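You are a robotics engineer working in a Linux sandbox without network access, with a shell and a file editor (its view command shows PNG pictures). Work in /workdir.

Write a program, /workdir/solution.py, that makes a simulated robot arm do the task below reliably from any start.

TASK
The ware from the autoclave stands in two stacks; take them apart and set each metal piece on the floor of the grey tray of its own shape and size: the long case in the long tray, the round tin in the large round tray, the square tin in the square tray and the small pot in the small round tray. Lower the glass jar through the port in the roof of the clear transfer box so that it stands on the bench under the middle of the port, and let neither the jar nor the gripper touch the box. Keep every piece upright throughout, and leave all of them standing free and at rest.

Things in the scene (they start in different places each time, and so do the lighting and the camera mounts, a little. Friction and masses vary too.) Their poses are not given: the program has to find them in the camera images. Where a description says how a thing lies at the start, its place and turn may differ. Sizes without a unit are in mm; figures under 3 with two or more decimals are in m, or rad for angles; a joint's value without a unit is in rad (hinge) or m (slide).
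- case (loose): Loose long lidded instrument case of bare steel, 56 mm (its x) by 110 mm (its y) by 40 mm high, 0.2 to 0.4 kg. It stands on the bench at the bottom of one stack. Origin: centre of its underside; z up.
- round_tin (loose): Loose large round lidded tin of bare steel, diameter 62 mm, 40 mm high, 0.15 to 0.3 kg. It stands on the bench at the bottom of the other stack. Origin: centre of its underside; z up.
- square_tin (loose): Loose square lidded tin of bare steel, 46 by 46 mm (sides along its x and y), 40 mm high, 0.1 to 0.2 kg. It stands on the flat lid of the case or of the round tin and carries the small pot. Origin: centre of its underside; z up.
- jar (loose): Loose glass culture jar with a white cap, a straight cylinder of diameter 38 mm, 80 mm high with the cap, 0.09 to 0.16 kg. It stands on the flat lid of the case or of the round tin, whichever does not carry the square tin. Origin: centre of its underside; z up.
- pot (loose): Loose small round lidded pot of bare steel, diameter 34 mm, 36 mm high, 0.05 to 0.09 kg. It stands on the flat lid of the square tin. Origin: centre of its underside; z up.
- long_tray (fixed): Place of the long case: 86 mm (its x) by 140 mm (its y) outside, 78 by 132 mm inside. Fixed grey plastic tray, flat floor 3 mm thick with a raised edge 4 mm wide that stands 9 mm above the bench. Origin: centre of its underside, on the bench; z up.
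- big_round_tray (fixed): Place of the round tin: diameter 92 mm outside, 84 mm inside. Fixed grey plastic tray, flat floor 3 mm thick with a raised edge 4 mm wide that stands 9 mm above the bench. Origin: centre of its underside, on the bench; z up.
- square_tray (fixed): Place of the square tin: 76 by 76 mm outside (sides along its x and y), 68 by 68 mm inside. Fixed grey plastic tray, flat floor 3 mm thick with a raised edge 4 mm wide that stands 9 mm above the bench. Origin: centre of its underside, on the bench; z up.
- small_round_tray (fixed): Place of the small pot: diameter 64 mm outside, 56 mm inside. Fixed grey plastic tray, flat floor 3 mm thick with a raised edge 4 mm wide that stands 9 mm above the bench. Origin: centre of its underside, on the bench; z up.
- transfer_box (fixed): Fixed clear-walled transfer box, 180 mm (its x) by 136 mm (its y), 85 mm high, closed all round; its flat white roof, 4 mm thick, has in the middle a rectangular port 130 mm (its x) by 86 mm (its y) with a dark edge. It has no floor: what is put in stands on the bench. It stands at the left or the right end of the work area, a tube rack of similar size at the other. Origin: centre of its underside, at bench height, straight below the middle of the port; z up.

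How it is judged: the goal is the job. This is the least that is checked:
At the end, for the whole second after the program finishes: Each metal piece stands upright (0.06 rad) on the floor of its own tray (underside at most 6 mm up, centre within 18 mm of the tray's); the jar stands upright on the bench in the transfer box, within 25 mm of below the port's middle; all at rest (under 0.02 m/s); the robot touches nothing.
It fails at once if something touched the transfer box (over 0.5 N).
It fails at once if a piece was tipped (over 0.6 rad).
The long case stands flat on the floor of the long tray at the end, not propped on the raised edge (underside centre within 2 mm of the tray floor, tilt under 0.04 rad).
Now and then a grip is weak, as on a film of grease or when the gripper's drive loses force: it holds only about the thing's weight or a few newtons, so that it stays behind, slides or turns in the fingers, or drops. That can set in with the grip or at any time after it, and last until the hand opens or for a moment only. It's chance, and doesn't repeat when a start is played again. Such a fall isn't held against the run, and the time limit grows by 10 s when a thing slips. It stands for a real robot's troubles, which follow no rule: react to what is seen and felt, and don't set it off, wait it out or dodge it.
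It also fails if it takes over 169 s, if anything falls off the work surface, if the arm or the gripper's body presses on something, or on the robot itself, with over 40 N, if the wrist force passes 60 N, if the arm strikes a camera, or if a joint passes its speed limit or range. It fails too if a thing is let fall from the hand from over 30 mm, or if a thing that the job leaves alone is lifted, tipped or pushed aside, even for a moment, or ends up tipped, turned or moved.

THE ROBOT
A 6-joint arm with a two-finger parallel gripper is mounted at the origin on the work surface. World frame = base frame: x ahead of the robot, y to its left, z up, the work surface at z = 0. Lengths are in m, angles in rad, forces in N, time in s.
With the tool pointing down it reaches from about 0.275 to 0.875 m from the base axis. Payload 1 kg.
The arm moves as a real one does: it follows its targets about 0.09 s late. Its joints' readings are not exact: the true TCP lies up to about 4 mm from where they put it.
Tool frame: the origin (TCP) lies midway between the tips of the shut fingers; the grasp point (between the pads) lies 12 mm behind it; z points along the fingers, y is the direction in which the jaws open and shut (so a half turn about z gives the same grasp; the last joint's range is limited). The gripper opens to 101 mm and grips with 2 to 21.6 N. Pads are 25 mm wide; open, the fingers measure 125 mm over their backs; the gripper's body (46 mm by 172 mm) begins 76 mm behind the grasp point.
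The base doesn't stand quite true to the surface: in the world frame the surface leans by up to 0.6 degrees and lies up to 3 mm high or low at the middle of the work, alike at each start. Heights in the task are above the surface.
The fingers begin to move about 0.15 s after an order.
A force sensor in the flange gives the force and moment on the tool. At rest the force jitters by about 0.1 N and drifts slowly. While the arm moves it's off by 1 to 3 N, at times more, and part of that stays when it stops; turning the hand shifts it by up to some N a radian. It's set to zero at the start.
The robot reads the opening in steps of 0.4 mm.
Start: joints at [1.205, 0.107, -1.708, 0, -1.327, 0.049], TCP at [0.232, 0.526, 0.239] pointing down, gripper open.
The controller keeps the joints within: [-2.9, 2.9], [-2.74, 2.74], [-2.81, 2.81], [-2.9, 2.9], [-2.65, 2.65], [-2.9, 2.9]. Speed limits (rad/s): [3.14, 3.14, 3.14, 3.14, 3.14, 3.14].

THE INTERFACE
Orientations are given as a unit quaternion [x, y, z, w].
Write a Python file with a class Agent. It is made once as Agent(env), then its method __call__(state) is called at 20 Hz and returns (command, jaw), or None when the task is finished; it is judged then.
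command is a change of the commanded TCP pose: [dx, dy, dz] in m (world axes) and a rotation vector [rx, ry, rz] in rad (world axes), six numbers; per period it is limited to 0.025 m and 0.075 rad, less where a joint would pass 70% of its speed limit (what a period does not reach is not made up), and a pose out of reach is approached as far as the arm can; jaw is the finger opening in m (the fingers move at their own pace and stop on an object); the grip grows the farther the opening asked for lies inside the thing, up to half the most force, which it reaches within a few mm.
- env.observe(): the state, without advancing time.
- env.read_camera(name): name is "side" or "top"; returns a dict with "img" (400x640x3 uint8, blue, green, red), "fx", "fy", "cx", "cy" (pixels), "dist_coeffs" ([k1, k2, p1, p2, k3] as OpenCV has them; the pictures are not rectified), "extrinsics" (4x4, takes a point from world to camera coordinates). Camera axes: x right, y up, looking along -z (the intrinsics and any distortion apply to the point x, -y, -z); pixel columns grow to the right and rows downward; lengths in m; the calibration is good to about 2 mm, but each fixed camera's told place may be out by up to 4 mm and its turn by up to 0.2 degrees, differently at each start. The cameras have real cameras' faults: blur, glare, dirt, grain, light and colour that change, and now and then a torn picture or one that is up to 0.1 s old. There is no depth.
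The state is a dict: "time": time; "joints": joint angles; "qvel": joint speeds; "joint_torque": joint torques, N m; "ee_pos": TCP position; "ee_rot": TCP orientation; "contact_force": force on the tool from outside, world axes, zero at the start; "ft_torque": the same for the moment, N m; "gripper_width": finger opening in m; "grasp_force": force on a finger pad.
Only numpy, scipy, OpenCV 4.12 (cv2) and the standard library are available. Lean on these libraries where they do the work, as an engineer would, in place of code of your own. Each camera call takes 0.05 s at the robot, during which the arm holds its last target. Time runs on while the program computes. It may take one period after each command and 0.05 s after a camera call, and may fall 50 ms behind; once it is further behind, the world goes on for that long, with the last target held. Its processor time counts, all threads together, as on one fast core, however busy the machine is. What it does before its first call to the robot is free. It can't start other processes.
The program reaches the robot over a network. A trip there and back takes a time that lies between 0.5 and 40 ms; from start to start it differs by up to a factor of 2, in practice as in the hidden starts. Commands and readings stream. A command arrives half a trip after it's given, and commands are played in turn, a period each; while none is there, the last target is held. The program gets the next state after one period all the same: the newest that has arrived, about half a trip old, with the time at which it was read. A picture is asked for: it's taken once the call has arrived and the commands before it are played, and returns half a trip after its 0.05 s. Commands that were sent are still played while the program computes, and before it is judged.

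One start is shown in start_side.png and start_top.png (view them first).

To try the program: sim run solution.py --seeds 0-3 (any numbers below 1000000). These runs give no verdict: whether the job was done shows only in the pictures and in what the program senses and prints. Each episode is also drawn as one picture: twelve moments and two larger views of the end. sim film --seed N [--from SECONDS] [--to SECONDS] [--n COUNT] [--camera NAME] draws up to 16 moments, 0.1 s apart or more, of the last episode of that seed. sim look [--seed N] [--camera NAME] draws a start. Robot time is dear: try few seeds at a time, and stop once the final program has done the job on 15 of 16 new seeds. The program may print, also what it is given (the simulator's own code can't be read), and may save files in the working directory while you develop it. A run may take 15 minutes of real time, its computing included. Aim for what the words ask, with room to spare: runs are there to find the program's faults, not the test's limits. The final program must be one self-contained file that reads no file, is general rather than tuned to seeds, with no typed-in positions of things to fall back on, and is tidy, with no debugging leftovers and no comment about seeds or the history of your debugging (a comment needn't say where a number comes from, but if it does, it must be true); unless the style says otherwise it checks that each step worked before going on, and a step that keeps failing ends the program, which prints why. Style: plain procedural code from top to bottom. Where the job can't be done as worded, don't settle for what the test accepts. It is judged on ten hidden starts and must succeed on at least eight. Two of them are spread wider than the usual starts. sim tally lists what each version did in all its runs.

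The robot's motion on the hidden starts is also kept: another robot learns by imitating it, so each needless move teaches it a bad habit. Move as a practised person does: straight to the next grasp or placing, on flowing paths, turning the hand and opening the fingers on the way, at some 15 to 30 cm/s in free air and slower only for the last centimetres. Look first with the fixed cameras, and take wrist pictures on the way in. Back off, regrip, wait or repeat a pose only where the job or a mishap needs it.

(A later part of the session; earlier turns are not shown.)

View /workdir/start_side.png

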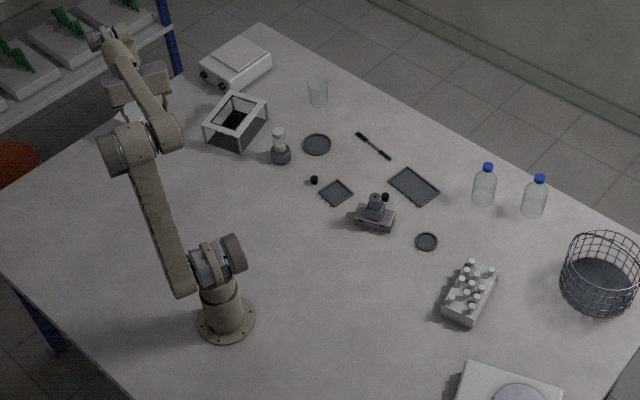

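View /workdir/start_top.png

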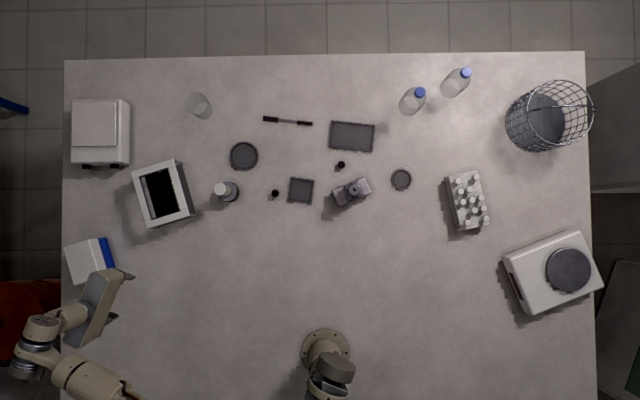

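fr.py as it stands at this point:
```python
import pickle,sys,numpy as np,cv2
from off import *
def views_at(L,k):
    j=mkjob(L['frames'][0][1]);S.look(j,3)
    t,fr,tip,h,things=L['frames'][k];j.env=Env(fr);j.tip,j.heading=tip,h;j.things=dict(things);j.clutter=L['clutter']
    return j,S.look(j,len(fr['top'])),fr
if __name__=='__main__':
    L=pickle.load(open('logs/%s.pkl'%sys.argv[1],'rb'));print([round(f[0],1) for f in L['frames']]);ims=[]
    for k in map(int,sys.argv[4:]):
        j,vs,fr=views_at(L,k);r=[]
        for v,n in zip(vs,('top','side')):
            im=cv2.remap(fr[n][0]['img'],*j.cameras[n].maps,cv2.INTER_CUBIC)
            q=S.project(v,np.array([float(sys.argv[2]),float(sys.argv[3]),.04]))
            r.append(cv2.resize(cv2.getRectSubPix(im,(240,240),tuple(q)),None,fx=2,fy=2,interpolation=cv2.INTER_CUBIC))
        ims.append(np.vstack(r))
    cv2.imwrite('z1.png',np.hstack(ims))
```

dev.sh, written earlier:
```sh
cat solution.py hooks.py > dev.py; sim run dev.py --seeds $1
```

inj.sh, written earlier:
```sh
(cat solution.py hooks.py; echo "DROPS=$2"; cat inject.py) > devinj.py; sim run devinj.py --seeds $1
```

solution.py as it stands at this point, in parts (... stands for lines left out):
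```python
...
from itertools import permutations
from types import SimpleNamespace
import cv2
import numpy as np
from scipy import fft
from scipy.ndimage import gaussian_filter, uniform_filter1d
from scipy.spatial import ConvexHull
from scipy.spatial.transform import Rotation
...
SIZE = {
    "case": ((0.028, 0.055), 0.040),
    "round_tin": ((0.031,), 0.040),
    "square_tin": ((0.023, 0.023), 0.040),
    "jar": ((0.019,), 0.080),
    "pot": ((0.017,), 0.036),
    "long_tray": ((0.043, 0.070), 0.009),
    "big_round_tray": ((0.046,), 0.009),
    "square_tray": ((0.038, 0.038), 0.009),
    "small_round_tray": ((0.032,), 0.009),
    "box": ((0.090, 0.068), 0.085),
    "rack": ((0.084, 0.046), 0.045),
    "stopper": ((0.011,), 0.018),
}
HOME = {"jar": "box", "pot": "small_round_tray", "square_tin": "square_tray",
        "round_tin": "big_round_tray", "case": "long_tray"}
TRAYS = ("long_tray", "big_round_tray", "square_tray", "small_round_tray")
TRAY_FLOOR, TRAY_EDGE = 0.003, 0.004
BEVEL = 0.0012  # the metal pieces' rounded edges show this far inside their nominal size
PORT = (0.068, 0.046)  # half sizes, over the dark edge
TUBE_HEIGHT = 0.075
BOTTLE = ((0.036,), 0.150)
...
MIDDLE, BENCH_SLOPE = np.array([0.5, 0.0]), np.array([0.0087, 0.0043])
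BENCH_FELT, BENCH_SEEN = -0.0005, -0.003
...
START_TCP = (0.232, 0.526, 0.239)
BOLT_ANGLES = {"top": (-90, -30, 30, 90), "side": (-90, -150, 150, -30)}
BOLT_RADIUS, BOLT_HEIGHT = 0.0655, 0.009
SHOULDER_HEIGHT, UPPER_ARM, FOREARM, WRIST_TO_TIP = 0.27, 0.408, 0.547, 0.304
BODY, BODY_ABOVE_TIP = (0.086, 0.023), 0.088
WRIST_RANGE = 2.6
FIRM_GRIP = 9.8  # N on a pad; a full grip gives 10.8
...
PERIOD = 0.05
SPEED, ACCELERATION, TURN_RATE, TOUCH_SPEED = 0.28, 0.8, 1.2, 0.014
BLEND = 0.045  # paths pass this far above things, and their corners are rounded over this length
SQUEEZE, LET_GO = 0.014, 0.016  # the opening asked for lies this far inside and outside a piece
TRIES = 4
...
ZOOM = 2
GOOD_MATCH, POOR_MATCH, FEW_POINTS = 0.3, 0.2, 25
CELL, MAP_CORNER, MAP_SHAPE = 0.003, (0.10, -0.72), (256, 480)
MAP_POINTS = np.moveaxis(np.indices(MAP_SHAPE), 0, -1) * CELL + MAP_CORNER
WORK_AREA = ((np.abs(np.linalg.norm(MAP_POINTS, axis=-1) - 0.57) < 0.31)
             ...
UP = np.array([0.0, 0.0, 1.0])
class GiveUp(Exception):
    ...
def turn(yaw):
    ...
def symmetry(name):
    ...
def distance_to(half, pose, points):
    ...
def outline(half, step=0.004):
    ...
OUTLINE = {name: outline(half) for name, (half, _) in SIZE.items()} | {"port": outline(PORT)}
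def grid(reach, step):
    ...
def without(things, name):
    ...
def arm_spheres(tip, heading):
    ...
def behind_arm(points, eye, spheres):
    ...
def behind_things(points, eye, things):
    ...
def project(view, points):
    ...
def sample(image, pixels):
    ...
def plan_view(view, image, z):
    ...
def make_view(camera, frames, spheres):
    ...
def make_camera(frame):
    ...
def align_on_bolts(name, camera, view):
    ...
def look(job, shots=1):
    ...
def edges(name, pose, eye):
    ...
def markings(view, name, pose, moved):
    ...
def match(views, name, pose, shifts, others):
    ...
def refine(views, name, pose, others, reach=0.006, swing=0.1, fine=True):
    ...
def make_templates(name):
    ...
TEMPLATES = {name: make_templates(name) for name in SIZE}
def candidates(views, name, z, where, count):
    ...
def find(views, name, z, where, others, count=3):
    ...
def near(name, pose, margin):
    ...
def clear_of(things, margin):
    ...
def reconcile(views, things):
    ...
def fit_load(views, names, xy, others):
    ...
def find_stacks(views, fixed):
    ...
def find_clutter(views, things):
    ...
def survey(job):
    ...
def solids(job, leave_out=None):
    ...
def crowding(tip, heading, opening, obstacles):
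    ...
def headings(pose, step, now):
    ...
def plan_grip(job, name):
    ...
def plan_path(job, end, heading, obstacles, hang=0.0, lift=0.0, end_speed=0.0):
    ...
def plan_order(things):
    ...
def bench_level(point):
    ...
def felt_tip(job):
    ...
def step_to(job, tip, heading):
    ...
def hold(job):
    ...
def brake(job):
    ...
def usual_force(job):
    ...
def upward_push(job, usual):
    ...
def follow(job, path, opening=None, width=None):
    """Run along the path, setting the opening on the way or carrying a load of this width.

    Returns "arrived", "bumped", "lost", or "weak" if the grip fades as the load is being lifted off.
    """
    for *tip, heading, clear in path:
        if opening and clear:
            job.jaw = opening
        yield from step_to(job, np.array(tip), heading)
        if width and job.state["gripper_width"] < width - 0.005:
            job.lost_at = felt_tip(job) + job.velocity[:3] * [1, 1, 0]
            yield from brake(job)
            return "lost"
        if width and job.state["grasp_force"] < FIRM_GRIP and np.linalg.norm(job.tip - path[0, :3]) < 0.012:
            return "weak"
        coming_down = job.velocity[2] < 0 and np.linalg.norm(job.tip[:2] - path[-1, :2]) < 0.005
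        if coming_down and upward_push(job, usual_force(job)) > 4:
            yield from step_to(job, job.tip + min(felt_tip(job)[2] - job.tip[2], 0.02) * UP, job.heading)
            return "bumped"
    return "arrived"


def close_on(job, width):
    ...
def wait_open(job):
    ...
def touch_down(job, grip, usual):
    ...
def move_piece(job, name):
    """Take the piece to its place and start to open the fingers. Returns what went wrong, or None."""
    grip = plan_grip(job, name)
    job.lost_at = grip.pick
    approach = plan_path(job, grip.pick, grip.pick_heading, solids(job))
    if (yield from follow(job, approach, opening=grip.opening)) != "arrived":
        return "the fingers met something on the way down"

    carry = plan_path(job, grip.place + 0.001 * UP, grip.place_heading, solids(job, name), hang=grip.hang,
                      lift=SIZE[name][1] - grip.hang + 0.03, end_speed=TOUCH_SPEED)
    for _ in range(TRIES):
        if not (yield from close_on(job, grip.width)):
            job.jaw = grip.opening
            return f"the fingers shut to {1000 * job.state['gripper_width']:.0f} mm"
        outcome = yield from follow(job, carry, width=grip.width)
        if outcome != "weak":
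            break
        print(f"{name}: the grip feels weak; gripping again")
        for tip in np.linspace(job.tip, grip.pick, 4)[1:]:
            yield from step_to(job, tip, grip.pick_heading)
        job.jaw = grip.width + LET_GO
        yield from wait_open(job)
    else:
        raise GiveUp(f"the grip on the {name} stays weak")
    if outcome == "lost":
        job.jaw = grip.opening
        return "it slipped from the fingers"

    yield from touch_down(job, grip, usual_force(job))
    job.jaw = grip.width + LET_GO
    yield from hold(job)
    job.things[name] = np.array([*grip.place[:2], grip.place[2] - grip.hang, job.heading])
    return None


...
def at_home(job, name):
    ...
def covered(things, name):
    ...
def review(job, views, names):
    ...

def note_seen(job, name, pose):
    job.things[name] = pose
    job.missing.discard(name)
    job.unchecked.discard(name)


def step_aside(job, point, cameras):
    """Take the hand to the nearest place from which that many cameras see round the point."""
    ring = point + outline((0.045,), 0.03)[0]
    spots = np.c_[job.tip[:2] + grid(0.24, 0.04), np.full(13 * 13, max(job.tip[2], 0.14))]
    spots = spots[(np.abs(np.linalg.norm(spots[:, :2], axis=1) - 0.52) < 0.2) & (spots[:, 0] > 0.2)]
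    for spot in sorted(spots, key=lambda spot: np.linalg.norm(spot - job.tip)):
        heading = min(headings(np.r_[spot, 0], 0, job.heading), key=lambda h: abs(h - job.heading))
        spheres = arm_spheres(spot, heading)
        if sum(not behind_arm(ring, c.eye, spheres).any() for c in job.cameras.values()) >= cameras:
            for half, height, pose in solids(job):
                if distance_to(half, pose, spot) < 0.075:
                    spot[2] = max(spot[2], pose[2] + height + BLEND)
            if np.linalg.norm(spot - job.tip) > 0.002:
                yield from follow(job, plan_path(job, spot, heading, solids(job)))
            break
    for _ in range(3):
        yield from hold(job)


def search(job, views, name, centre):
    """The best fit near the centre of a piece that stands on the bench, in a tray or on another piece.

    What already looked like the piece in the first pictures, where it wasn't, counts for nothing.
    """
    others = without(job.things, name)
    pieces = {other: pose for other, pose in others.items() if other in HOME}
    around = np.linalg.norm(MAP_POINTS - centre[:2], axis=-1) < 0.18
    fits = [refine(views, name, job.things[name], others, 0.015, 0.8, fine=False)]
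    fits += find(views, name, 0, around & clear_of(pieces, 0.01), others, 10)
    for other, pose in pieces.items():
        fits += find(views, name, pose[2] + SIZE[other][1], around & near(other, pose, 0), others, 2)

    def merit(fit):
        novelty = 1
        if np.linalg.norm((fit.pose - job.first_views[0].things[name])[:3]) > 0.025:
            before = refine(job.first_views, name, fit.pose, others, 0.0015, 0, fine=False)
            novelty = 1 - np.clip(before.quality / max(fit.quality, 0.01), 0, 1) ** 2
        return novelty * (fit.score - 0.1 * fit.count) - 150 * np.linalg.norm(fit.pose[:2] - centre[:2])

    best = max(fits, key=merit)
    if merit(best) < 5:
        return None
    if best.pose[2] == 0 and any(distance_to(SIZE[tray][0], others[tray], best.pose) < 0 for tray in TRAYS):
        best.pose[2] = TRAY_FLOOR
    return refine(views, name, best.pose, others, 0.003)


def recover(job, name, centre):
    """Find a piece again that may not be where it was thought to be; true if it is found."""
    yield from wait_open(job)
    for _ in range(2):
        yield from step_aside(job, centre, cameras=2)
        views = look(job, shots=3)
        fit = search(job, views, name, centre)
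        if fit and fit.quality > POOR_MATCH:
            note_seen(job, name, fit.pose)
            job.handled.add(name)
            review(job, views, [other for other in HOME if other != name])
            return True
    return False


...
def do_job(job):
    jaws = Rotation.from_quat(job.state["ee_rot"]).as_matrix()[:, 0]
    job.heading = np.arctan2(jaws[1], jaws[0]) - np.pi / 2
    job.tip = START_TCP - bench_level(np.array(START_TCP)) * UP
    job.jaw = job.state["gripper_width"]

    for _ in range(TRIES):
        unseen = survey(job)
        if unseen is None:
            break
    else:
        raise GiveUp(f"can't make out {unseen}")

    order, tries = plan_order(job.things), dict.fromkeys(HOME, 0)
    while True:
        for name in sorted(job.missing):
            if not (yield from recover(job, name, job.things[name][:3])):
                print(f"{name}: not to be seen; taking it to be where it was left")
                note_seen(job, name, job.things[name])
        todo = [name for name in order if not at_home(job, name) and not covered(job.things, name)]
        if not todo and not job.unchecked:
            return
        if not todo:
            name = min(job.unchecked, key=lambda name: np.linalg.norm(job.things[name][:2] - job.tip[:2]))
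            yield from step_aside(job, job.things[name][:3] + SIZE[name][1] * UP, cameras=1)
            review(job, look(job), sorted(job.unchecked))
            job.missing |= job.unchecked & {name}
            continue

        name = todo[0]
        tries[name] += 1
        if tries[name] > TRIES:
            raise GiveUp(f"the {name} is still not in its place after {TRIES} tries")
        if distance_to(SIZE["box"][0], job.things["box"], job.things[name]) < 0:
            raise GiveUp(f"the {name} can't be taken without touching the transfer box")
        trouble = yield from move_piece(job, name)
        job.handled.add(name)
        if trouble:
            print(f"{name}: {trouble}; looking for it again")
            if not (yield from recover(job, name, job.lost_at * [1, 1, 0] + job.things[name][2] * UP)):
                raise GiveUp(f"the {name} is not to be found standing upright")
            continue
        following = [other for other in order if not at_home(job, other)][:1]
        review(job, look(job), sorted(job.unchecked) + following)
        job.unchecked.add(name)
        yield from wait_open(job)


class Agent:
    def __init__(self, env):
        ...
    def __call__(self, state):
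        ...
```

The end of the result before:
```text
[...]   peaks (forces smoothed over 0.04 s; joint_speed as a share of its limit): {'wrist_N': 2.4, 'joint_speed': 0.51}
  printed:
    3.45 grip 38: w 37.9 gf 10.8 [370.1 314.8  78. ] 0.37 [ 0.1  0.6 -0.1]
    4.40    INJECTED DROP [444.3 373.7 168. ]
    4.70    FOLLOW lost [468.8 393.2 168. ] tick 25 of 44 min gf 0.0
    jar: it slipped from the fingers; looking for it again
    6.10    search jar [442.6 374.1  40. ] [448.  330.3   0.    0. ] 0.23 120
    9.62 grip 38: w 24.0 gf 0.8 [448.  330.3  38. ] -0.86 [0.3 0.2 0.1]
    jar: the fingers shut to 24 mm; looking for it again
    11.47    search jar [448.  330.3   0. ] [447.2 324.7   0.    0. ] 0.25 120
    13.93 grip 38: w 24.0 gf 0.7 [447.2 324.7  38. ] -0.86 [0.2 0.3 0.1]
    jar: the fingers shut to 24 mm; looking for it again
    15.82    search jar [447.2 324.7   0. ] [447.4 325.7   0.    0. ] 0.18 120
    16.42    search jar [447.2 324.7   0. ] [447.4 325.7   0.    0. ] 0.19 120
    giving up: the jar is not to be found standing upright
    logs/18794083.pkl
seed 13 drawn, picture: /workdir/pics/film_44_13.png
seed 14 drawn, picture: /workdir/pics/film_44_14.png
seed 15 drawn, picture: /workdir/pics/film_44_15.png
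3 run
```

```bash
cd /workdir; python3 fr.py 18776327 .60 -.24 1; cp z1.png a1.png; python3 fr.py 18776241 .51 .07 1; cp z1.png a2.png; python3 fr.py 18794083 .47 .38 1 3; python3 -c "
import cv2,numpy as np
cv2.imwrite('z1.png',np.hstack([cv2.imread(f) for f in ('a1.png','a2.png','z1.png')]))"; sim film --seed 14 --from 6.9 --to 8.0 --n 12
```

View /workdir/z1.png

```text
[0.0, 8.1, 8.7]
[0.0, 9.1, 9.7]
[0.0, 6.1, 11.5, 15.8, 16.4]
picture: /workdir/pics/part_2_14.png
```

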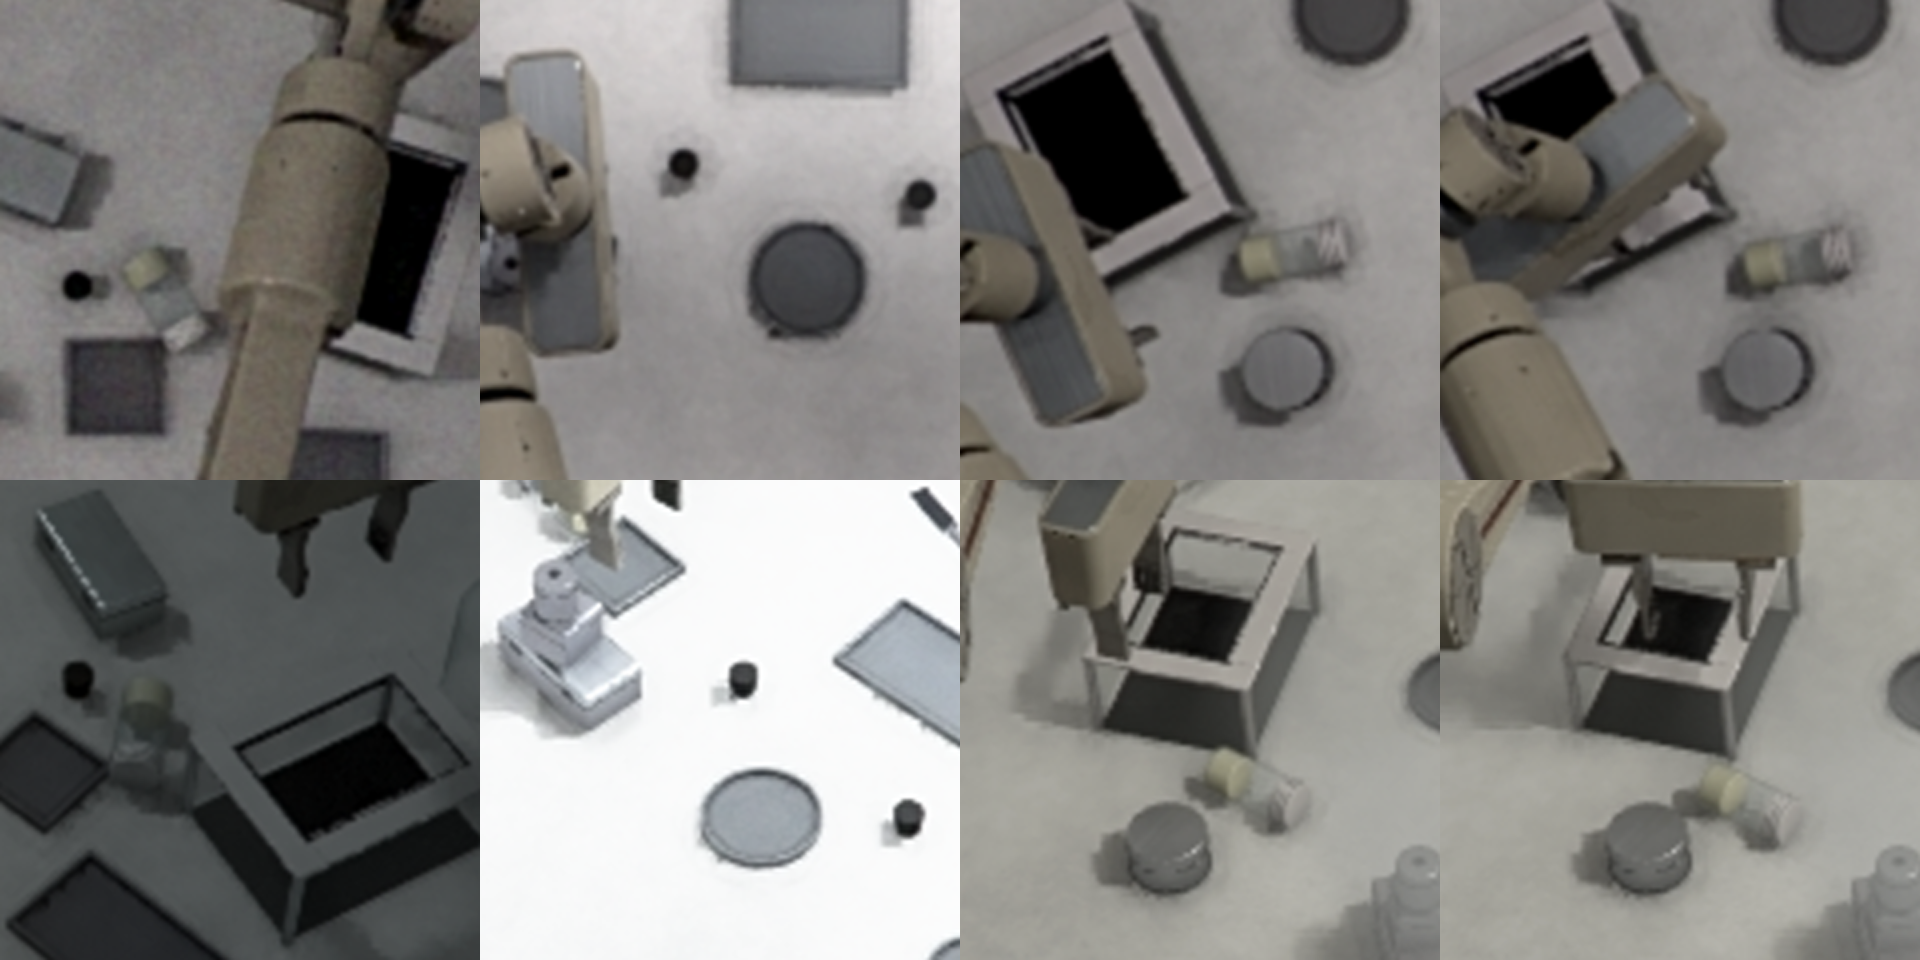

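```bash
cd /workdir; python3 - <<'E'
s=open('solution.py').read()
def rep(a,b,n=1):
    global s
    assert s.count(a)==n,(s.count(a),a)
    s=s.replace(a,b)
rep("""    if merit(best) < 5:
        return None
""","""    stayed = np.linalg.norm((best.pose - job.things[name])[:3]) < 0.015
    if merit(best) < 5 or best.quality < (POOR_MATCH if stayed else GOOD_MATCH):
        return None
""")
rep("        if fit and fit.quality > POOR_MATCH:\n","        if fit:\n")
open('solution.py','w').write(s)
E
bash inj.sh 13-15 "{34:.4,46:.45,62:.4,56:.4}" | grep -v " see "
```

```text
seed 13: ran (16.27 s, 0.39 s of it while the program computed)
  peaks (forces smoothed over 0.04 s; joint_speed as a share of its limit): {'wrist_N': 2.38, 'joint_speed': 0.18}
  printed:
    5.01 grip 38: w 37.9 gf 10.8 [660.7 -64.3  78. ] -0.42 [ 0.1  0.3 -0.1]
    7.76    down from 1.0 at -0.1 push 5.0 w 37.9 gf 10.8 place heading -0.33 cost 0.1
    11.26 grip 34: w 33.8 gf 10.8 [478.3  23.   93. ] -0.33 [ 0.2  0.3 -0.1]
    12.21    INJECTED DROP [543.7 128.3 126.6]
    12.51    FOLLOW lost [559.5 153.8 117.1] tick 25 of 43 min gf 0.0
    pot: it slipped from the fingers; looking for it again
    13.96    search pot [543.9 127.7  80. ] none
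    14.53    search pot [543.9 127.7  80. ] none
    giving up: the pot is not to be found standing upright
    logs/18879995.pkl
seed 14: ran (27.51 s, 0.85 s of it while the program computed)
  peaks (forces smoothed over 0.04 s; joint_speed as a share of its limit): {'wrist_N': 18.76, 'joint_speed': 0.28}
  printed:
    5.50 grip 38: w 37.9 gf 10.8 [ 596.8 -233.8   78. ] 0.11 [-0.2  0.2 -0.1]
    9.70    down from 1.0 at 0.2 push 5.9 w 37.9 gf 10.8 place heading 0.09 cost 0.3
    12.65 grip 34: w 33.8 gf 10.8 [485.  213.4  93. ] 0.09 [ 0.1  0.4 -0. ]
    13.75    INJECTED DROP [480.9  50.6 123.7]
    14.05    FOLLOW lost [480.1  20.3 117. ] tick 28 of 51 min gf 0.0
    pot: it slipped from the fingers; looking for it again
    15.80    search pot [482.5  51.8  80. ] [448.1  -0.2   3.    0. ] 0.36 74
    17.64    FOLLOW bumped [448.1  -0.2  30.4] tick 26 of 28 min gf 0.0
    pot: the fingers met something on the way down; looking for it again
    19.19    search pot [448.1  -0.2   3. ] [449.9 -14.7   3.    0. ] 0.35 84
    21.04    FOLLOW bumped [449.9 -14.7  35.4] tick 26 of 29 min gf 0.0
    pot: the fingers met something on the way down; looking for it again
    22.49    search pot [449.9 -14.7   3. ] [452.8 -12.8   3.    0. ] 0.35 84
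    24.22    FOLLOW bumped [452.8 -12.8  35.3] tick 24 of 27 min gf 0.0
    pot: the fingers met something on the way down; looking for it again
    25.67    search pot [452.8 -12.8   3. ] [452.8 -11.8   3.    0. ] 0.39 84
    giving up: the pot is still not in its place after 4 tries
    logs/18906445.pkl
seed 15: ran (14.66 s, 0.42 s of it while the program computed)
  peaks (forces smoothed over 0.04 s; joint_speed as a share of its limit): {'wrist_N': 3.5, 'joint_speed': 0.51}
  printed:
    3.36 grip 38: w 37.9 gf 10.8 [370.1 314.8  78. ] 0.37 [ 0.1  0.6 -0.1]
    5.96    down from 1.0 at -0.0 push 4.1 w 37.9 gf 10.8 place heading 0.50 cost 0.6
    9.41 grip 34: w 33.8 gf 10.8 [436.5 104.1  93. ] 0.50 [ 0.1  0.3 -0.1]
    10.26    INJECTED DROP [438.8   8.2 135.8]
    10.56    FOLLOW lost [439.6 -21.9 126.9] tick 23 of 38 min gf 0.0
    pot: it slipped from the fingers; looking for it again
    12.31    search pot [440.7  10.2  80. ] none
    12.91    search pot [440.7  10.2  80. ] none
    giving up: the pot is not to be found standing upright
    logs/18880590.pkl
seed 13 drawn, picture: /workdir/pics/film_47_13.png
seed 14 drawn, picture: /workdir/pics/film_47_14.png
seed 15 drawn, picture: /workdir/pics/film_47_15.png
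3 run
```

```bash
cd /workdir; cat > fw.py <<'E'
from fr import *
ims=[]
for a in sys.argv[1:]:
    f,k=a.split(':');L=pickle.load(open('logs/%s.pkl'%f,'rb'));fr=L['frames'][int(k)][1]
    ims.append(np.vstack([cv2.resize(fr['top'][0]['img'][70:290,130:490],None,fx=1.8,fy=1.8,interpolation=cv2.INTER_CUBIC),cv2.resize(fr['side'][0]['img'][70:330,190:550],None,fx=1.8,fy=1.8,interpolation=cv2.INTER_CUBIC)]))
cv2.imwrite('z1.png',np.hstack(ims))
E
python3 fw.py 18879995:2 18906445:2 18880590:2
```

View /workdir/z1.png

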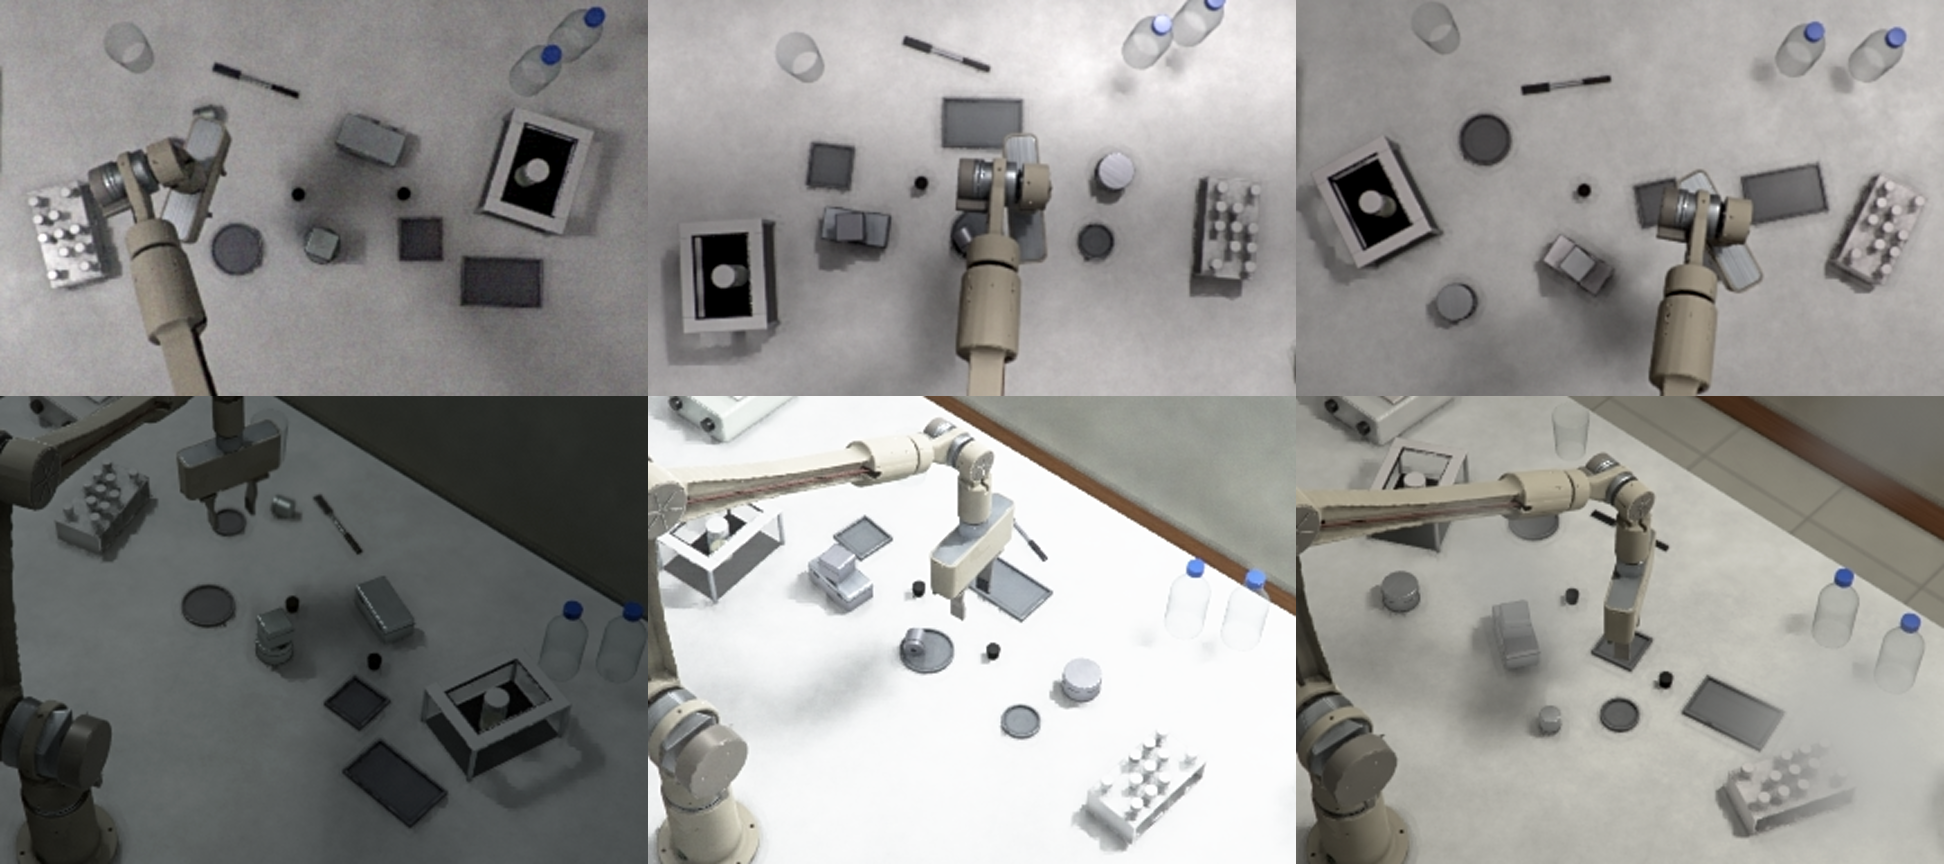

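```bash
cd /workdir; python3 - <<'E'
s=open('solution.py').read()
def rep(a,b,n=1):
    global s
    assert s.count(a)==n,(s.count(a),a)
    s=s.replace(a,b)
rep('''def step_aside(job, point, cameras):
    """Take the hand to the nearest place from which that many cameras see round the point."""
    ring = point + outline((0.045,), 0.03)[0]
    spots = np.c_[job.tip[:2] + grid(0.24, 0.04), np.full(13 * 13, max(job.tip[2], 0.14))]
''','''def step_aside(job, point, radius, cameras):
    """Take the hand to the nearest place from which that many cameras see this far round the point."""
    ring = np.vstack([point, point + outline((radius,), 0.03)[0]])
    spots = np.pad(grid(0.32, 0.04), ((0, 0), (0, 1))) + [*job.tip[:2], max(job.tip[2], 0.14)]
''')
rep('''    for _ in range(2):
        yield from step_aside(job, centre, cameras=2)
''','''    stayed = np.linalg.norm(centre[:2] - job.things[name][:2]) < 0.025
    point = job.things[name][:3] if stayed else centre * [1, 1, 0]
    for radius in (0.045, 0.12) if stayed else (0.09, 0.15):
        yield from step_aside(job, point, radius, cameras=2)
''')
rep("SIZE[name][1] * UP, cameras=1)","SIZE[name][1] * UP, 0.045, cameras=1)")
rep("job.lost_at * [1, 1, 0] + job.things[name][2] * UP","job.lost_at")
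rep("job.lost_at = felt_tip(job) + job.velocity[:3] * [1, 1, 0]","job.lost_at = felt_tip(job) + job.velocity[:3]")
open('solution.py','w').write(s)
E
bash inj.sh 13-15 "{34:.62,46:.5,62:.4,56:.4}" | grep -v " see "
```

```text
seed 13: ran (57.57 s, 1.07 s of it while the program computed)
  peaks (forces smoothed over 0.04 s; joint_speed as a share of its limit): {'wrist_N': 5.88, 'joint_speed': 0.49}
  printed:
    5.13 grip 38: w 37.9 gf 10.8 [660.7 -64.3  78. ] -0.42 [ 0.1  0.3 -0.1]
    7.88    down from 1.0 at -0.1 push 3.8 w 37.9 gf 10.8 place heading -0.33 cost 0.1
    11.38 grip 34: w 33.8 gf 10.8 [478.3  23.   93. ] -0.33 [ 0.2  0.3 -0.1]
    12.78    INJECTED DROP [606.9 230.   87.9]
    13.08    FOLLOW lost [622.7 255.5  78.2] tick 34 of 43 min gf 0.0
    pot: it slipped from the fingers; looking for it again
    14.83    search pot [606.3 229.5  86.7] [599.  226.5   0.    0. ] 0.57 90
    17.33 grip 34: w 33.8 gf 10.8 [599.  226.5  13. ] -0.33 [ 0.1  0.4 -0.1]
    19.03    down from 1.0 at -0.0 push 5.9 w 33.8 gf 10.8 place heading -0.33 cost 0.0
    22.18 grip 46: w 46.1 gf 10.7 [482.6  25.8  53. ] -0.36 [ 0.1  0.2 -0. ]
    23.13    INJECTED DROP [486.9 -91.7  92.7]
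    23.43    FOLLOW lost [ 488.  -121.9   84.4] tick 25 of 34 min gf 0.0
    square_tin: it slipped from the fingers; looking for it again
    25.33    search square_tin [487.9 -89.9  94.4] [ 499.   -64.6    0.  1087.2] 0.37 142
    28.03 grip 46: w 46.1 gf 10.8 [499.  -64.6  13. ] -0.48 [0.4 0.2 0.1]
    29.98    down from 1.0 at 0.1 push 7.8 w 46.1 gf 10.8 place heading 0.00 cost 0.7
    32.68 grip 62: w 61.9 gf 10.8 [480.   27.3  13. ] 0.00 [ 0.3  0.3 -0.1]
    33.38    INJECTED DROP [478.3  76.7  69. ]
    33.68    FOLLOW lost [477.2 108.1  68.3] tick 20 of 31 min gf 0.0
    round_tin: it slipped from the fingers; looking for it again
    35.48    search round_tin [481.3  76.3  70.6] [500.8  59.    0.    0. ] 0.43 150
    38.73 grip 46: w 46.5 gf 10.6 [ 490.7 -157.1   16. ] -0.04 [ 0.   0.2 -0.1]
    40.23    down from 1.0 at -0.1 push 7.9 w 46.5 gf 10.6 place heading 0.00 cost 0.1
    43.08 grip 62: w 61.9 gf 10.8 [500.7  58.   13. ] -0.52 [0.5 0.3 0. ]
    44.92    down from 1.0 at 0.1 push 8.3 w 61.9 gf 10.8 place heading -0.52 cost 0.4
    48.12 grip 46: w 46.1 gf 10.7 [ 489.7 -138.6   16. ] 0.06 [ 0.2  0.3 -0. ]
    49.67    down from 1.0 at -0.1 push 7.9 w 46.1 gf 10.7 place heading 0.00 cost 0.4
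    52.48 grip 56: w 55.9 gf 10.8 [659.3 -60.1  13. ] -0.39 [0.6 0.2 0. ]
    53.52    INJECTED DROP [ 563.7 -148.5  129.2]
    53.83    FOLLOW lost [ 542.1 -168.5  139.4] tick 27 of 49 min gf 0.0
    case: it slipped from the fingers; looking for it again
    55.62    search case [ 566.5 -148.8  132.9] [ 566.8 -156.5    0.  2859.8] 0.53 248
    giving up: the square_tin is still not in its place after 4 tries
    logs/19084517.pkl
seed 14: ran (50.14 s, 1.13 s of it while the program computed)
  peaks (forces smoothed over 0.04 s; joint_speed as a share of its limit): {'wrist_N': 6.98, 'joint_speed': 0.28}
  printed:
    5.52 grip 38: w 37.9 gf 10.8 [ 596.8 -233.8   78. ] 0.11 [-0.2  0.2 -0.1]
    9.72    down from 1.0 at 0.2 push 5.9 w 37.9 gf 10.8 place heading 0.09 cost 0.3
    12.67 grip 34: w 33.8 gf 10.8 [485.  213.4  93. ] 0.09 [ 0.1  0.4 -0. ]
    14.32    INJECTED DROP [477.2 -97.9  90.6]
    14.62    FOLLOW lost [ 476.4 -128.3   83.8] tick 39 of 51 min gf 0.0
    pot: it slipped from the fingers; looking for it again
    16.47    search pot [477.9 -97.2  93.2] [ 475.6 -135.9    0.     0. ] 0.40 89
    19.01 grip 34: w 33.8 gf 10.8 [ 475.6 -135.9   13. ] 0.09 [ 0.1  0.3 -0.1]
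    20.66    down from 1.0 at -0.1 push 7.4 w 33.8 gf 10.8 place heading 0.09 cost 0.0
    23.16 grip 62: w 61.9 gf 10.8 [ 593.7 -231.3   13. ] 0.09 [ 0.3  0.1 -0. ]
    23.31    FOLLOW weak [ 593.7 -231.3   16.7] tick 3 of 40 min gf 4.9
    round_tin: the grip feels weak; gripping again
    24.26 grip 62: w 61.9 gf 10.8 [ 593.7 -231.3   13. ] 0.09 [-0.2  0.2 -0.5]
    26.66    down from 1.0 at -0.6 push 9.1 w 61.9 gf 10.8 place heading 0.09 cost 0.0
    29.46 grip 34: w 33.8 gf 10.8 [ 453.8 -201.7   16. ] 0.09 [-0.1 -0.5  0.7]
    31.31    down from 1.0 at -5.3 push 8.0 w 33.8 gf 10.8 place heading 0.09 cost 0.0
    34.91 grip 46: w 46.5 gf 10.7 [489.1 211.4  53. ] 0.10 [ 0.2  0.5 -0.1]
    35.81    INJECTED DROP [579.1 252.1  94.4]
    36.11    FOLLOW lost [595.7 259.6  79. ] tick 24 of 32 min gf 0.0
    square_tin: it slipped from the fingers; looking for it again
    37.86    search square_tin [576.5 251.3  93.7] [ 659.   251.     0.  1007.2] 0.42 148
    40.42 grip 46: w 50.2 gf 9.8 [659. 251.  13.] -0.56 [0.1 0.5 0. ]
    square_tin: the fingers shut to 50 mm; looking for it again
    42.38    search square_tin [659. 251.  13.] [ 659.8  250.5    0.  1007.2] 0.44 148
    46.43 grip 34: w 44.2 gf 9.6 [ 483.7 -213.1   16. ] -0.56 [-2.1  2.5 -0.6]
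    pot: the fingers shut to 44 mm; looking for it again
    48.28    search pot [ 483.7 -213.1   16. ] [ 455.7 -203.6    3.     0. ] 0.38 90
    giving up: the pot is still not in its place after 4 tries
    logs/19079301.pkl
seed 15: ran (27.04 s, 0.81 s of it while the program computed)
  peaks (forces smoothed over 0.04 s; joint_speed as a share of its limit): {'wrist_N': 4.97, 'joint_speed': 0.51}
  printed:
    3.40 grip 38: w 37.9 gf 10.8 [370.1 314.8  78. ] 0.37 [ 0.1  0.6 -0.1]
    6.00    down from 1.0 at -0.2 push 3.6 w 37.9 gf 10.8 place heading 0.50 cost 0.6
    9.45 grip 34: w 33.8 gf 10.8 [436.5 104.1  93. ] 0.50 [ 0.1  0.3 -0.1]
    10.70    INJECTED DROP [441.2 -90.5  85.4]
    11.00    FOLLOW lost [ 441.8 -114.3   65. ] tick 31 of 38 min gf 0.0
    pot: it slipped from the fingers; looking for it again
    12.85    search pot [443.4 -88.6  87.1] [418.5 -22.8   0.    0. ] 0.37 85
    15.68 grip 34: w 33.8 gf 10.8 [418.5 -22.8  13. ] 0.50 [0.5 0.2 0.1]
    17.57    down from 1.0 at 0.1 push 5.6 w 33.8 gf 10.8 place heading 0.50 cost 0.0
    20.48 grip 46: w 46.1 gf 10.8 [438.  101.4  53. ] 0.87 [ 0.3  0.4 -0. ]
    21.43    INJECTED DROP [511.8  13.5  91.8]
    21.73    FOLLOW lost [530.7  -9.1  81.7] tick 25 of 34 min gf 0.0
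    square_tin: it slipped from the fingers; looking for it again
    23.62    search square_tin [512.3  14.4  92.7] none
    25.20    search square_tin [512.3  14.4  92.7] none
    giving up: the square_tin is not to be found standing upright
    logs/19027519.pkl
seed 13 drawn, picture: /workdir/pics/film_50_13.png
seed 14 drawn, picture: /workdir/pics/film_50_14.png
seed 15 drawn, picture: /workdir/pics/film_50_15.png
3 run
```

```bash
cd /workdir; cat > fw2.py <<'E'
from fr import *
ims=[]
for a in sys.argv[1:]:
    f,t,x,y=a.split(':');L=pickle.load(open('logs/%s.pkl'%f,'rb'));k=int(np.argmin([abs(q[0]-float(t)) for q in L['frames']]));j,vs,fr=views_at(L,k);r=[]
    for v,n in zip(vs,('top','side')):
        im=cv2.remap(fr[n][0]['img'],*j.cameras[n].maps,cv2.INTER_CUBIC);q=S.project(v,np.array([float(x),float(y),.02]))
        p=cv2.resize(cv2.getRectSubPix(im,(160,160),tuple(q)),None,fx=2,fy=2,interpolation=cv2.INTER_CUBIC);r.append(np.clip(p*(220/np.percentile(p,90)),0,255).astype(np.uint8))
    ims.append(np.vstack(r))
cv2.imwrite('z1.png',np.hstack(ims))
E
python3 fw2.py 19084517:25.3:.49:-.1 19084517:35.5:.49:-.15 19084517:55.6:.5:-.15 19079301:16.5:.47:-.15 19079301:48.3:.46:-.2 19027519:25.2:.53:0
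```

View /workdir/z1.png

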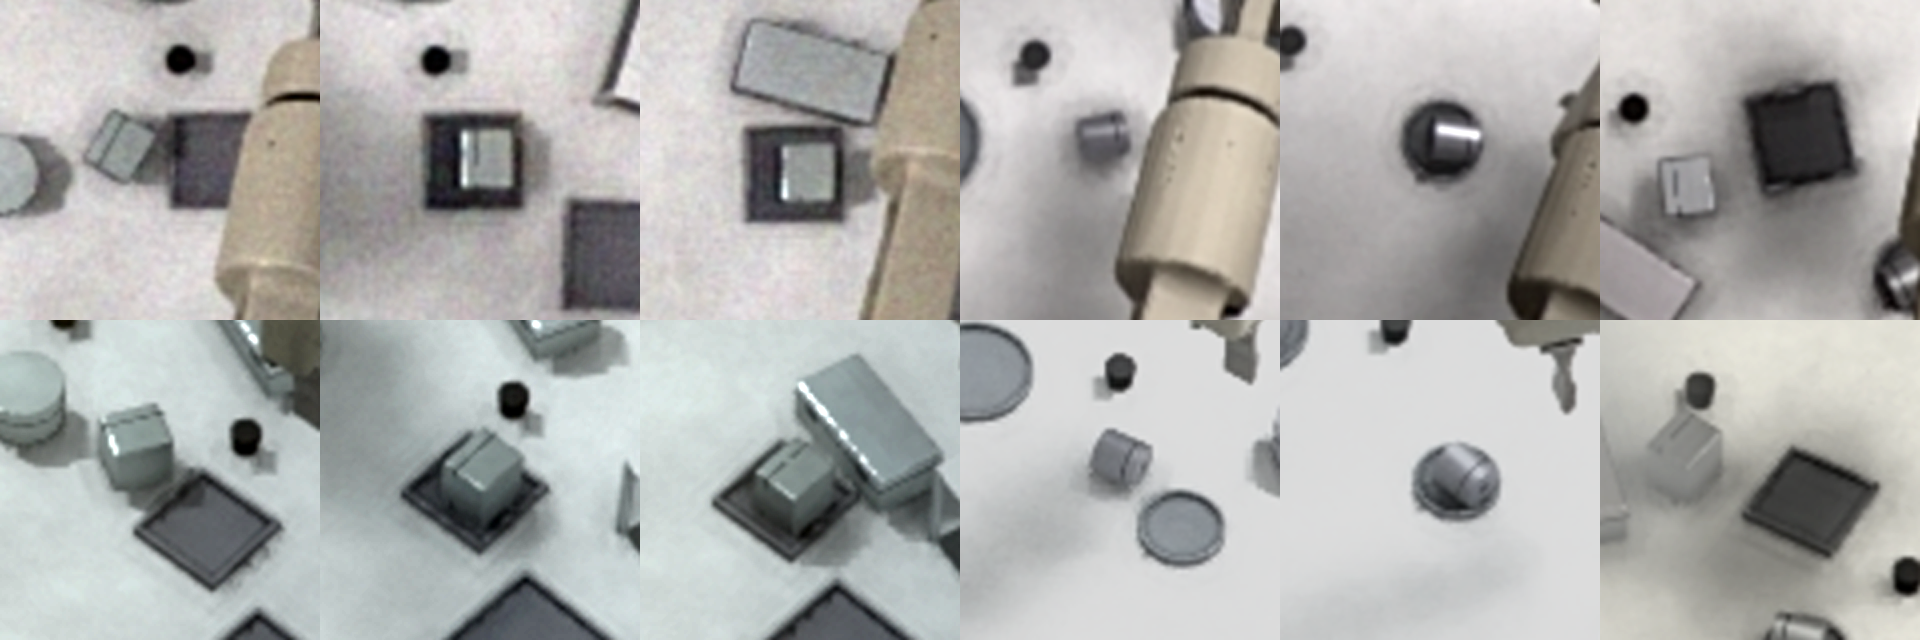

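```bash
cd /workdir; cat > summ.py <<'E'
import sys,re
for l in sys.stdin:
    l=l.rstrip()
    if ' see ' in l:
        m=[x for x in l.split('see ')[1].split('; ') if '*' in x or '{' in x]
        if m: print('       ',re.sub(r' +',' ','; '.join(m)),end='')
    elif 'down from' in l:
        v=re.search(r'from (\S+) at (\S+) push (\S+) w (\S+)',l).groups()
        if abs(float(v[1]))>1.5 or v[0]!='1.0' or float(v[2])>10 or min(abs(float(v[3])-w) for w in (38,34,46,62,56))>.7: print('\n',l)
    elif re.search(r'\d grip \d',l) or 'drawn' in l: pass
    else: print('\n'+l,end='')
E
bash dev.sh 100-107 > r100.txt; python3 summ.py < r100.txt
```

```text

seed 100: ran (37.1 s, 0.37 s of it while the program computed)
  peaks (forces smoothed over 0.04 s; joint_speed as a share of its limit): {'wrist_N': 5.95, 'joint_speed': 0.29}
  printed:        jar* q0.89 n103 d[ 2. -1.8 0. ]        pot* q0.83 n90 d[-0.3 0.2 0. ]
     26.09    down from 1.0 at 1.9 push 3.1 w 46.1 gf 10.8 place heading -3.14 cost 0.4
        case* q0.59 n252 d[-0.3 3. 0. ]
    29.09    FOLLOW weak [447.4  32.7  14.9] tick 2 of 48 min gf 8.4
    round_tin: the grip feels weak; gripping again
    30.14    FOLLOW weak [447.4  32.7  14.9] tick 2 of 48 min gf 8.4
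    round_tin: the grip feels weak; gripping again        square_tin* q0.54 n146 d[-2.7 1. 1.1]        round_tin* q0.55 n83 d[0. 0.2 0. ]
    done
    logs/19210829.pkl
seed 101: ran (34.28 s, 0.42 s of it while the program computed)
  peaks (forces smoothed over 0.04 s; joint_speed as a share of its limit): {'wrist_N': 5.64, 'joint_speed': 0.23}
  printed:        jar* q0.87 n103 d[ 0.5 -1.5 0. ]        pot* q0.90 n90 d[-0.5 1. 0. ]        square_tin* q0.56 n131 d[-2. 2.7 0. ]        case* q0.67 n254 d[-1. 0.5 1.1]        round_tin* q0.58 n147 d[-2. -2. 0.]
    done
    logs/19200849.pkl
seed 102: ran (33.32 s, 0.52 s of it while the program computed)
  peaks (forces smoothed over 0.04 s; joint_speed as a share of its limit): {'wrist_N': 5.15, 'joint_speed': 0.34}
  printed:
    12.37    FOLLOW arrived [563.5 -90.   17. ] tick 46 of 46 min gf 6.0
     12.52    down from 1.0 at 2.9 push 4.6 w 33.8 gf 10.8 place heading -0.30 cost 0.0
        jar* q0.80 n47 d[-2. 2. 0.]        pot* q1.11 n40 d[0.5 0. 0. ]
    21.25    FOLLOW weak [533.3 252.2  54.9] tick 2 of 34 min gf 6.7
    square_tin: the grip feels weak; gripping again        round_tin* q0.66 n154 d[0.5 0. 0. ]        square_tin* q0.56 n111 d[-1.5 1.9 0. ]        case* q0.55 n143 d[-1.3 3. 0. ]
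    done
    logs/19203877.pkl
seed 103: ran (42.53 s, 0.68 s of it while the program computed)
  peaks (forces smoothed over 0.04 s; joint_speed as a share of its limit): {'wrist_N': 5.94, 'joint_speed': 0.27}
  printed:        jar* q0.88 n101 d[0. 2. 0.]
    20.17    FOLLOW lost [682.8  67.5  70.1] tick 16 of 36 min gf 0.0
    case: it slipped from the fingers; looking for it again
    22.02    search case [693.1  75.5  54.2] [ 695.5   83.9    0.  2879.8] 0.60 232        jar* q0.85 n103 d[0. 0. 0.]; pot* q0.82 n92 d[-0.8 0.5 0. ]        case* q0.81 n107 d[-2. -1. 0.]        square_tin* q0.50 n146 d[-0.3 1.3 0. ]        round_tin* q0.48 n83 d[1.9 3. 0. ]
    done
    logs/19231660.pkl
seed 104: ran (33.24 s, 0.36 s of it while the program computed)
  peaks (forces smoothed over 0.04 s; joint_speed as a share of its limit): {'wrist_N': 4.46, 'joint_speed': 0.35}
  printed:        jar* q0.86 n103 d[ 1.3 -0.5 0. ]        pot* q0.77 n89 d[-3. -2. 0.]        square_tin* q0.63 n146 d[-0.5 1. 0. ]        case* q0.67 n252 d[-0.8 -1.2 -1.1]        round_tin* q0.48 n118 d[-3.5 -2. 0. ]
    done
    logs/19274601.pkl
seed 105: ran (31.98 s, 0.31 s of it while the program computed)
  peaks (forces smoothed over 0.04 s; joint_speed as a share of its limit): {'wrist_N': 5.74, 'joint_speed': 0.24}
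  printed:        jar* q0.49 n94 d[-1.5 0.3 0. ]        pot* q0.67 n83 d[-1.3 -0.8 0. ]        case* q0.46 n236 d[-2. 0. 1.1]        square_tin* q0.44 n148 d[-2.6 -0.5 3.4]        round_tin* q0.35 n83 d[-1.3 0. 0. ]
    done
    logs/19270906.pkl
seed 106: ran (32.19 s, 0.39 s of it while the program computed)
  peaks (forces smoothed over 0.04 s; joint_speed as a share of its limit): {'wrist_N': 5.1, 'joint_speed': 0.39}
  printed:        jar* q0.83 n105 d[-0.5 2. 0. ]        pot* q0.82 n90 d[-1.3 1.2 0. ]        square_tin* q0.57 n142 d[-2. 0.5 -1.1]        round_tin* q0.62 n158 d[-1.7 1.5 0. ]        case* q0.53 n188 d[-0.7 -0.3 0. ]
    done
    logs/19287137.pkl
seed 107: ran (32.39 s, 0.4 s of it while the program computed)
  peaks (forces smoothed over 0.04 s; joint_speed as a share of its limit): {'wrist_N': 7.7, 'joint_speed': 0.34}
  printed:
    11.48    FOLLOW arrived [686.8 137.   17. ] tick 33 of 33 min gf 7.6
     11.78    down from 1.0 at 2.0 push 5.6 w 33.8 gf 10.8 place heading 0.07 cost 0.0
        jar* q0.86 n48 d[-2. 0. 0.]        pot* q1.03 n42 d[-1.5 -1.2 0. ]        square_tin* q0.58 n146 d[-1.6 -2.8 1.1]
     29.18    down from 1.0 at 0.1 push 10.6 w 55.9 gf 10.8 place heading 0.24 cost 0.6
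        round_tin* q0.79 n71 d[ 0. -2. 0.]        case* q0.46 n165 d[-4. -3.4 0. ]
    done
    logs/19305897.pkl
8 run
```

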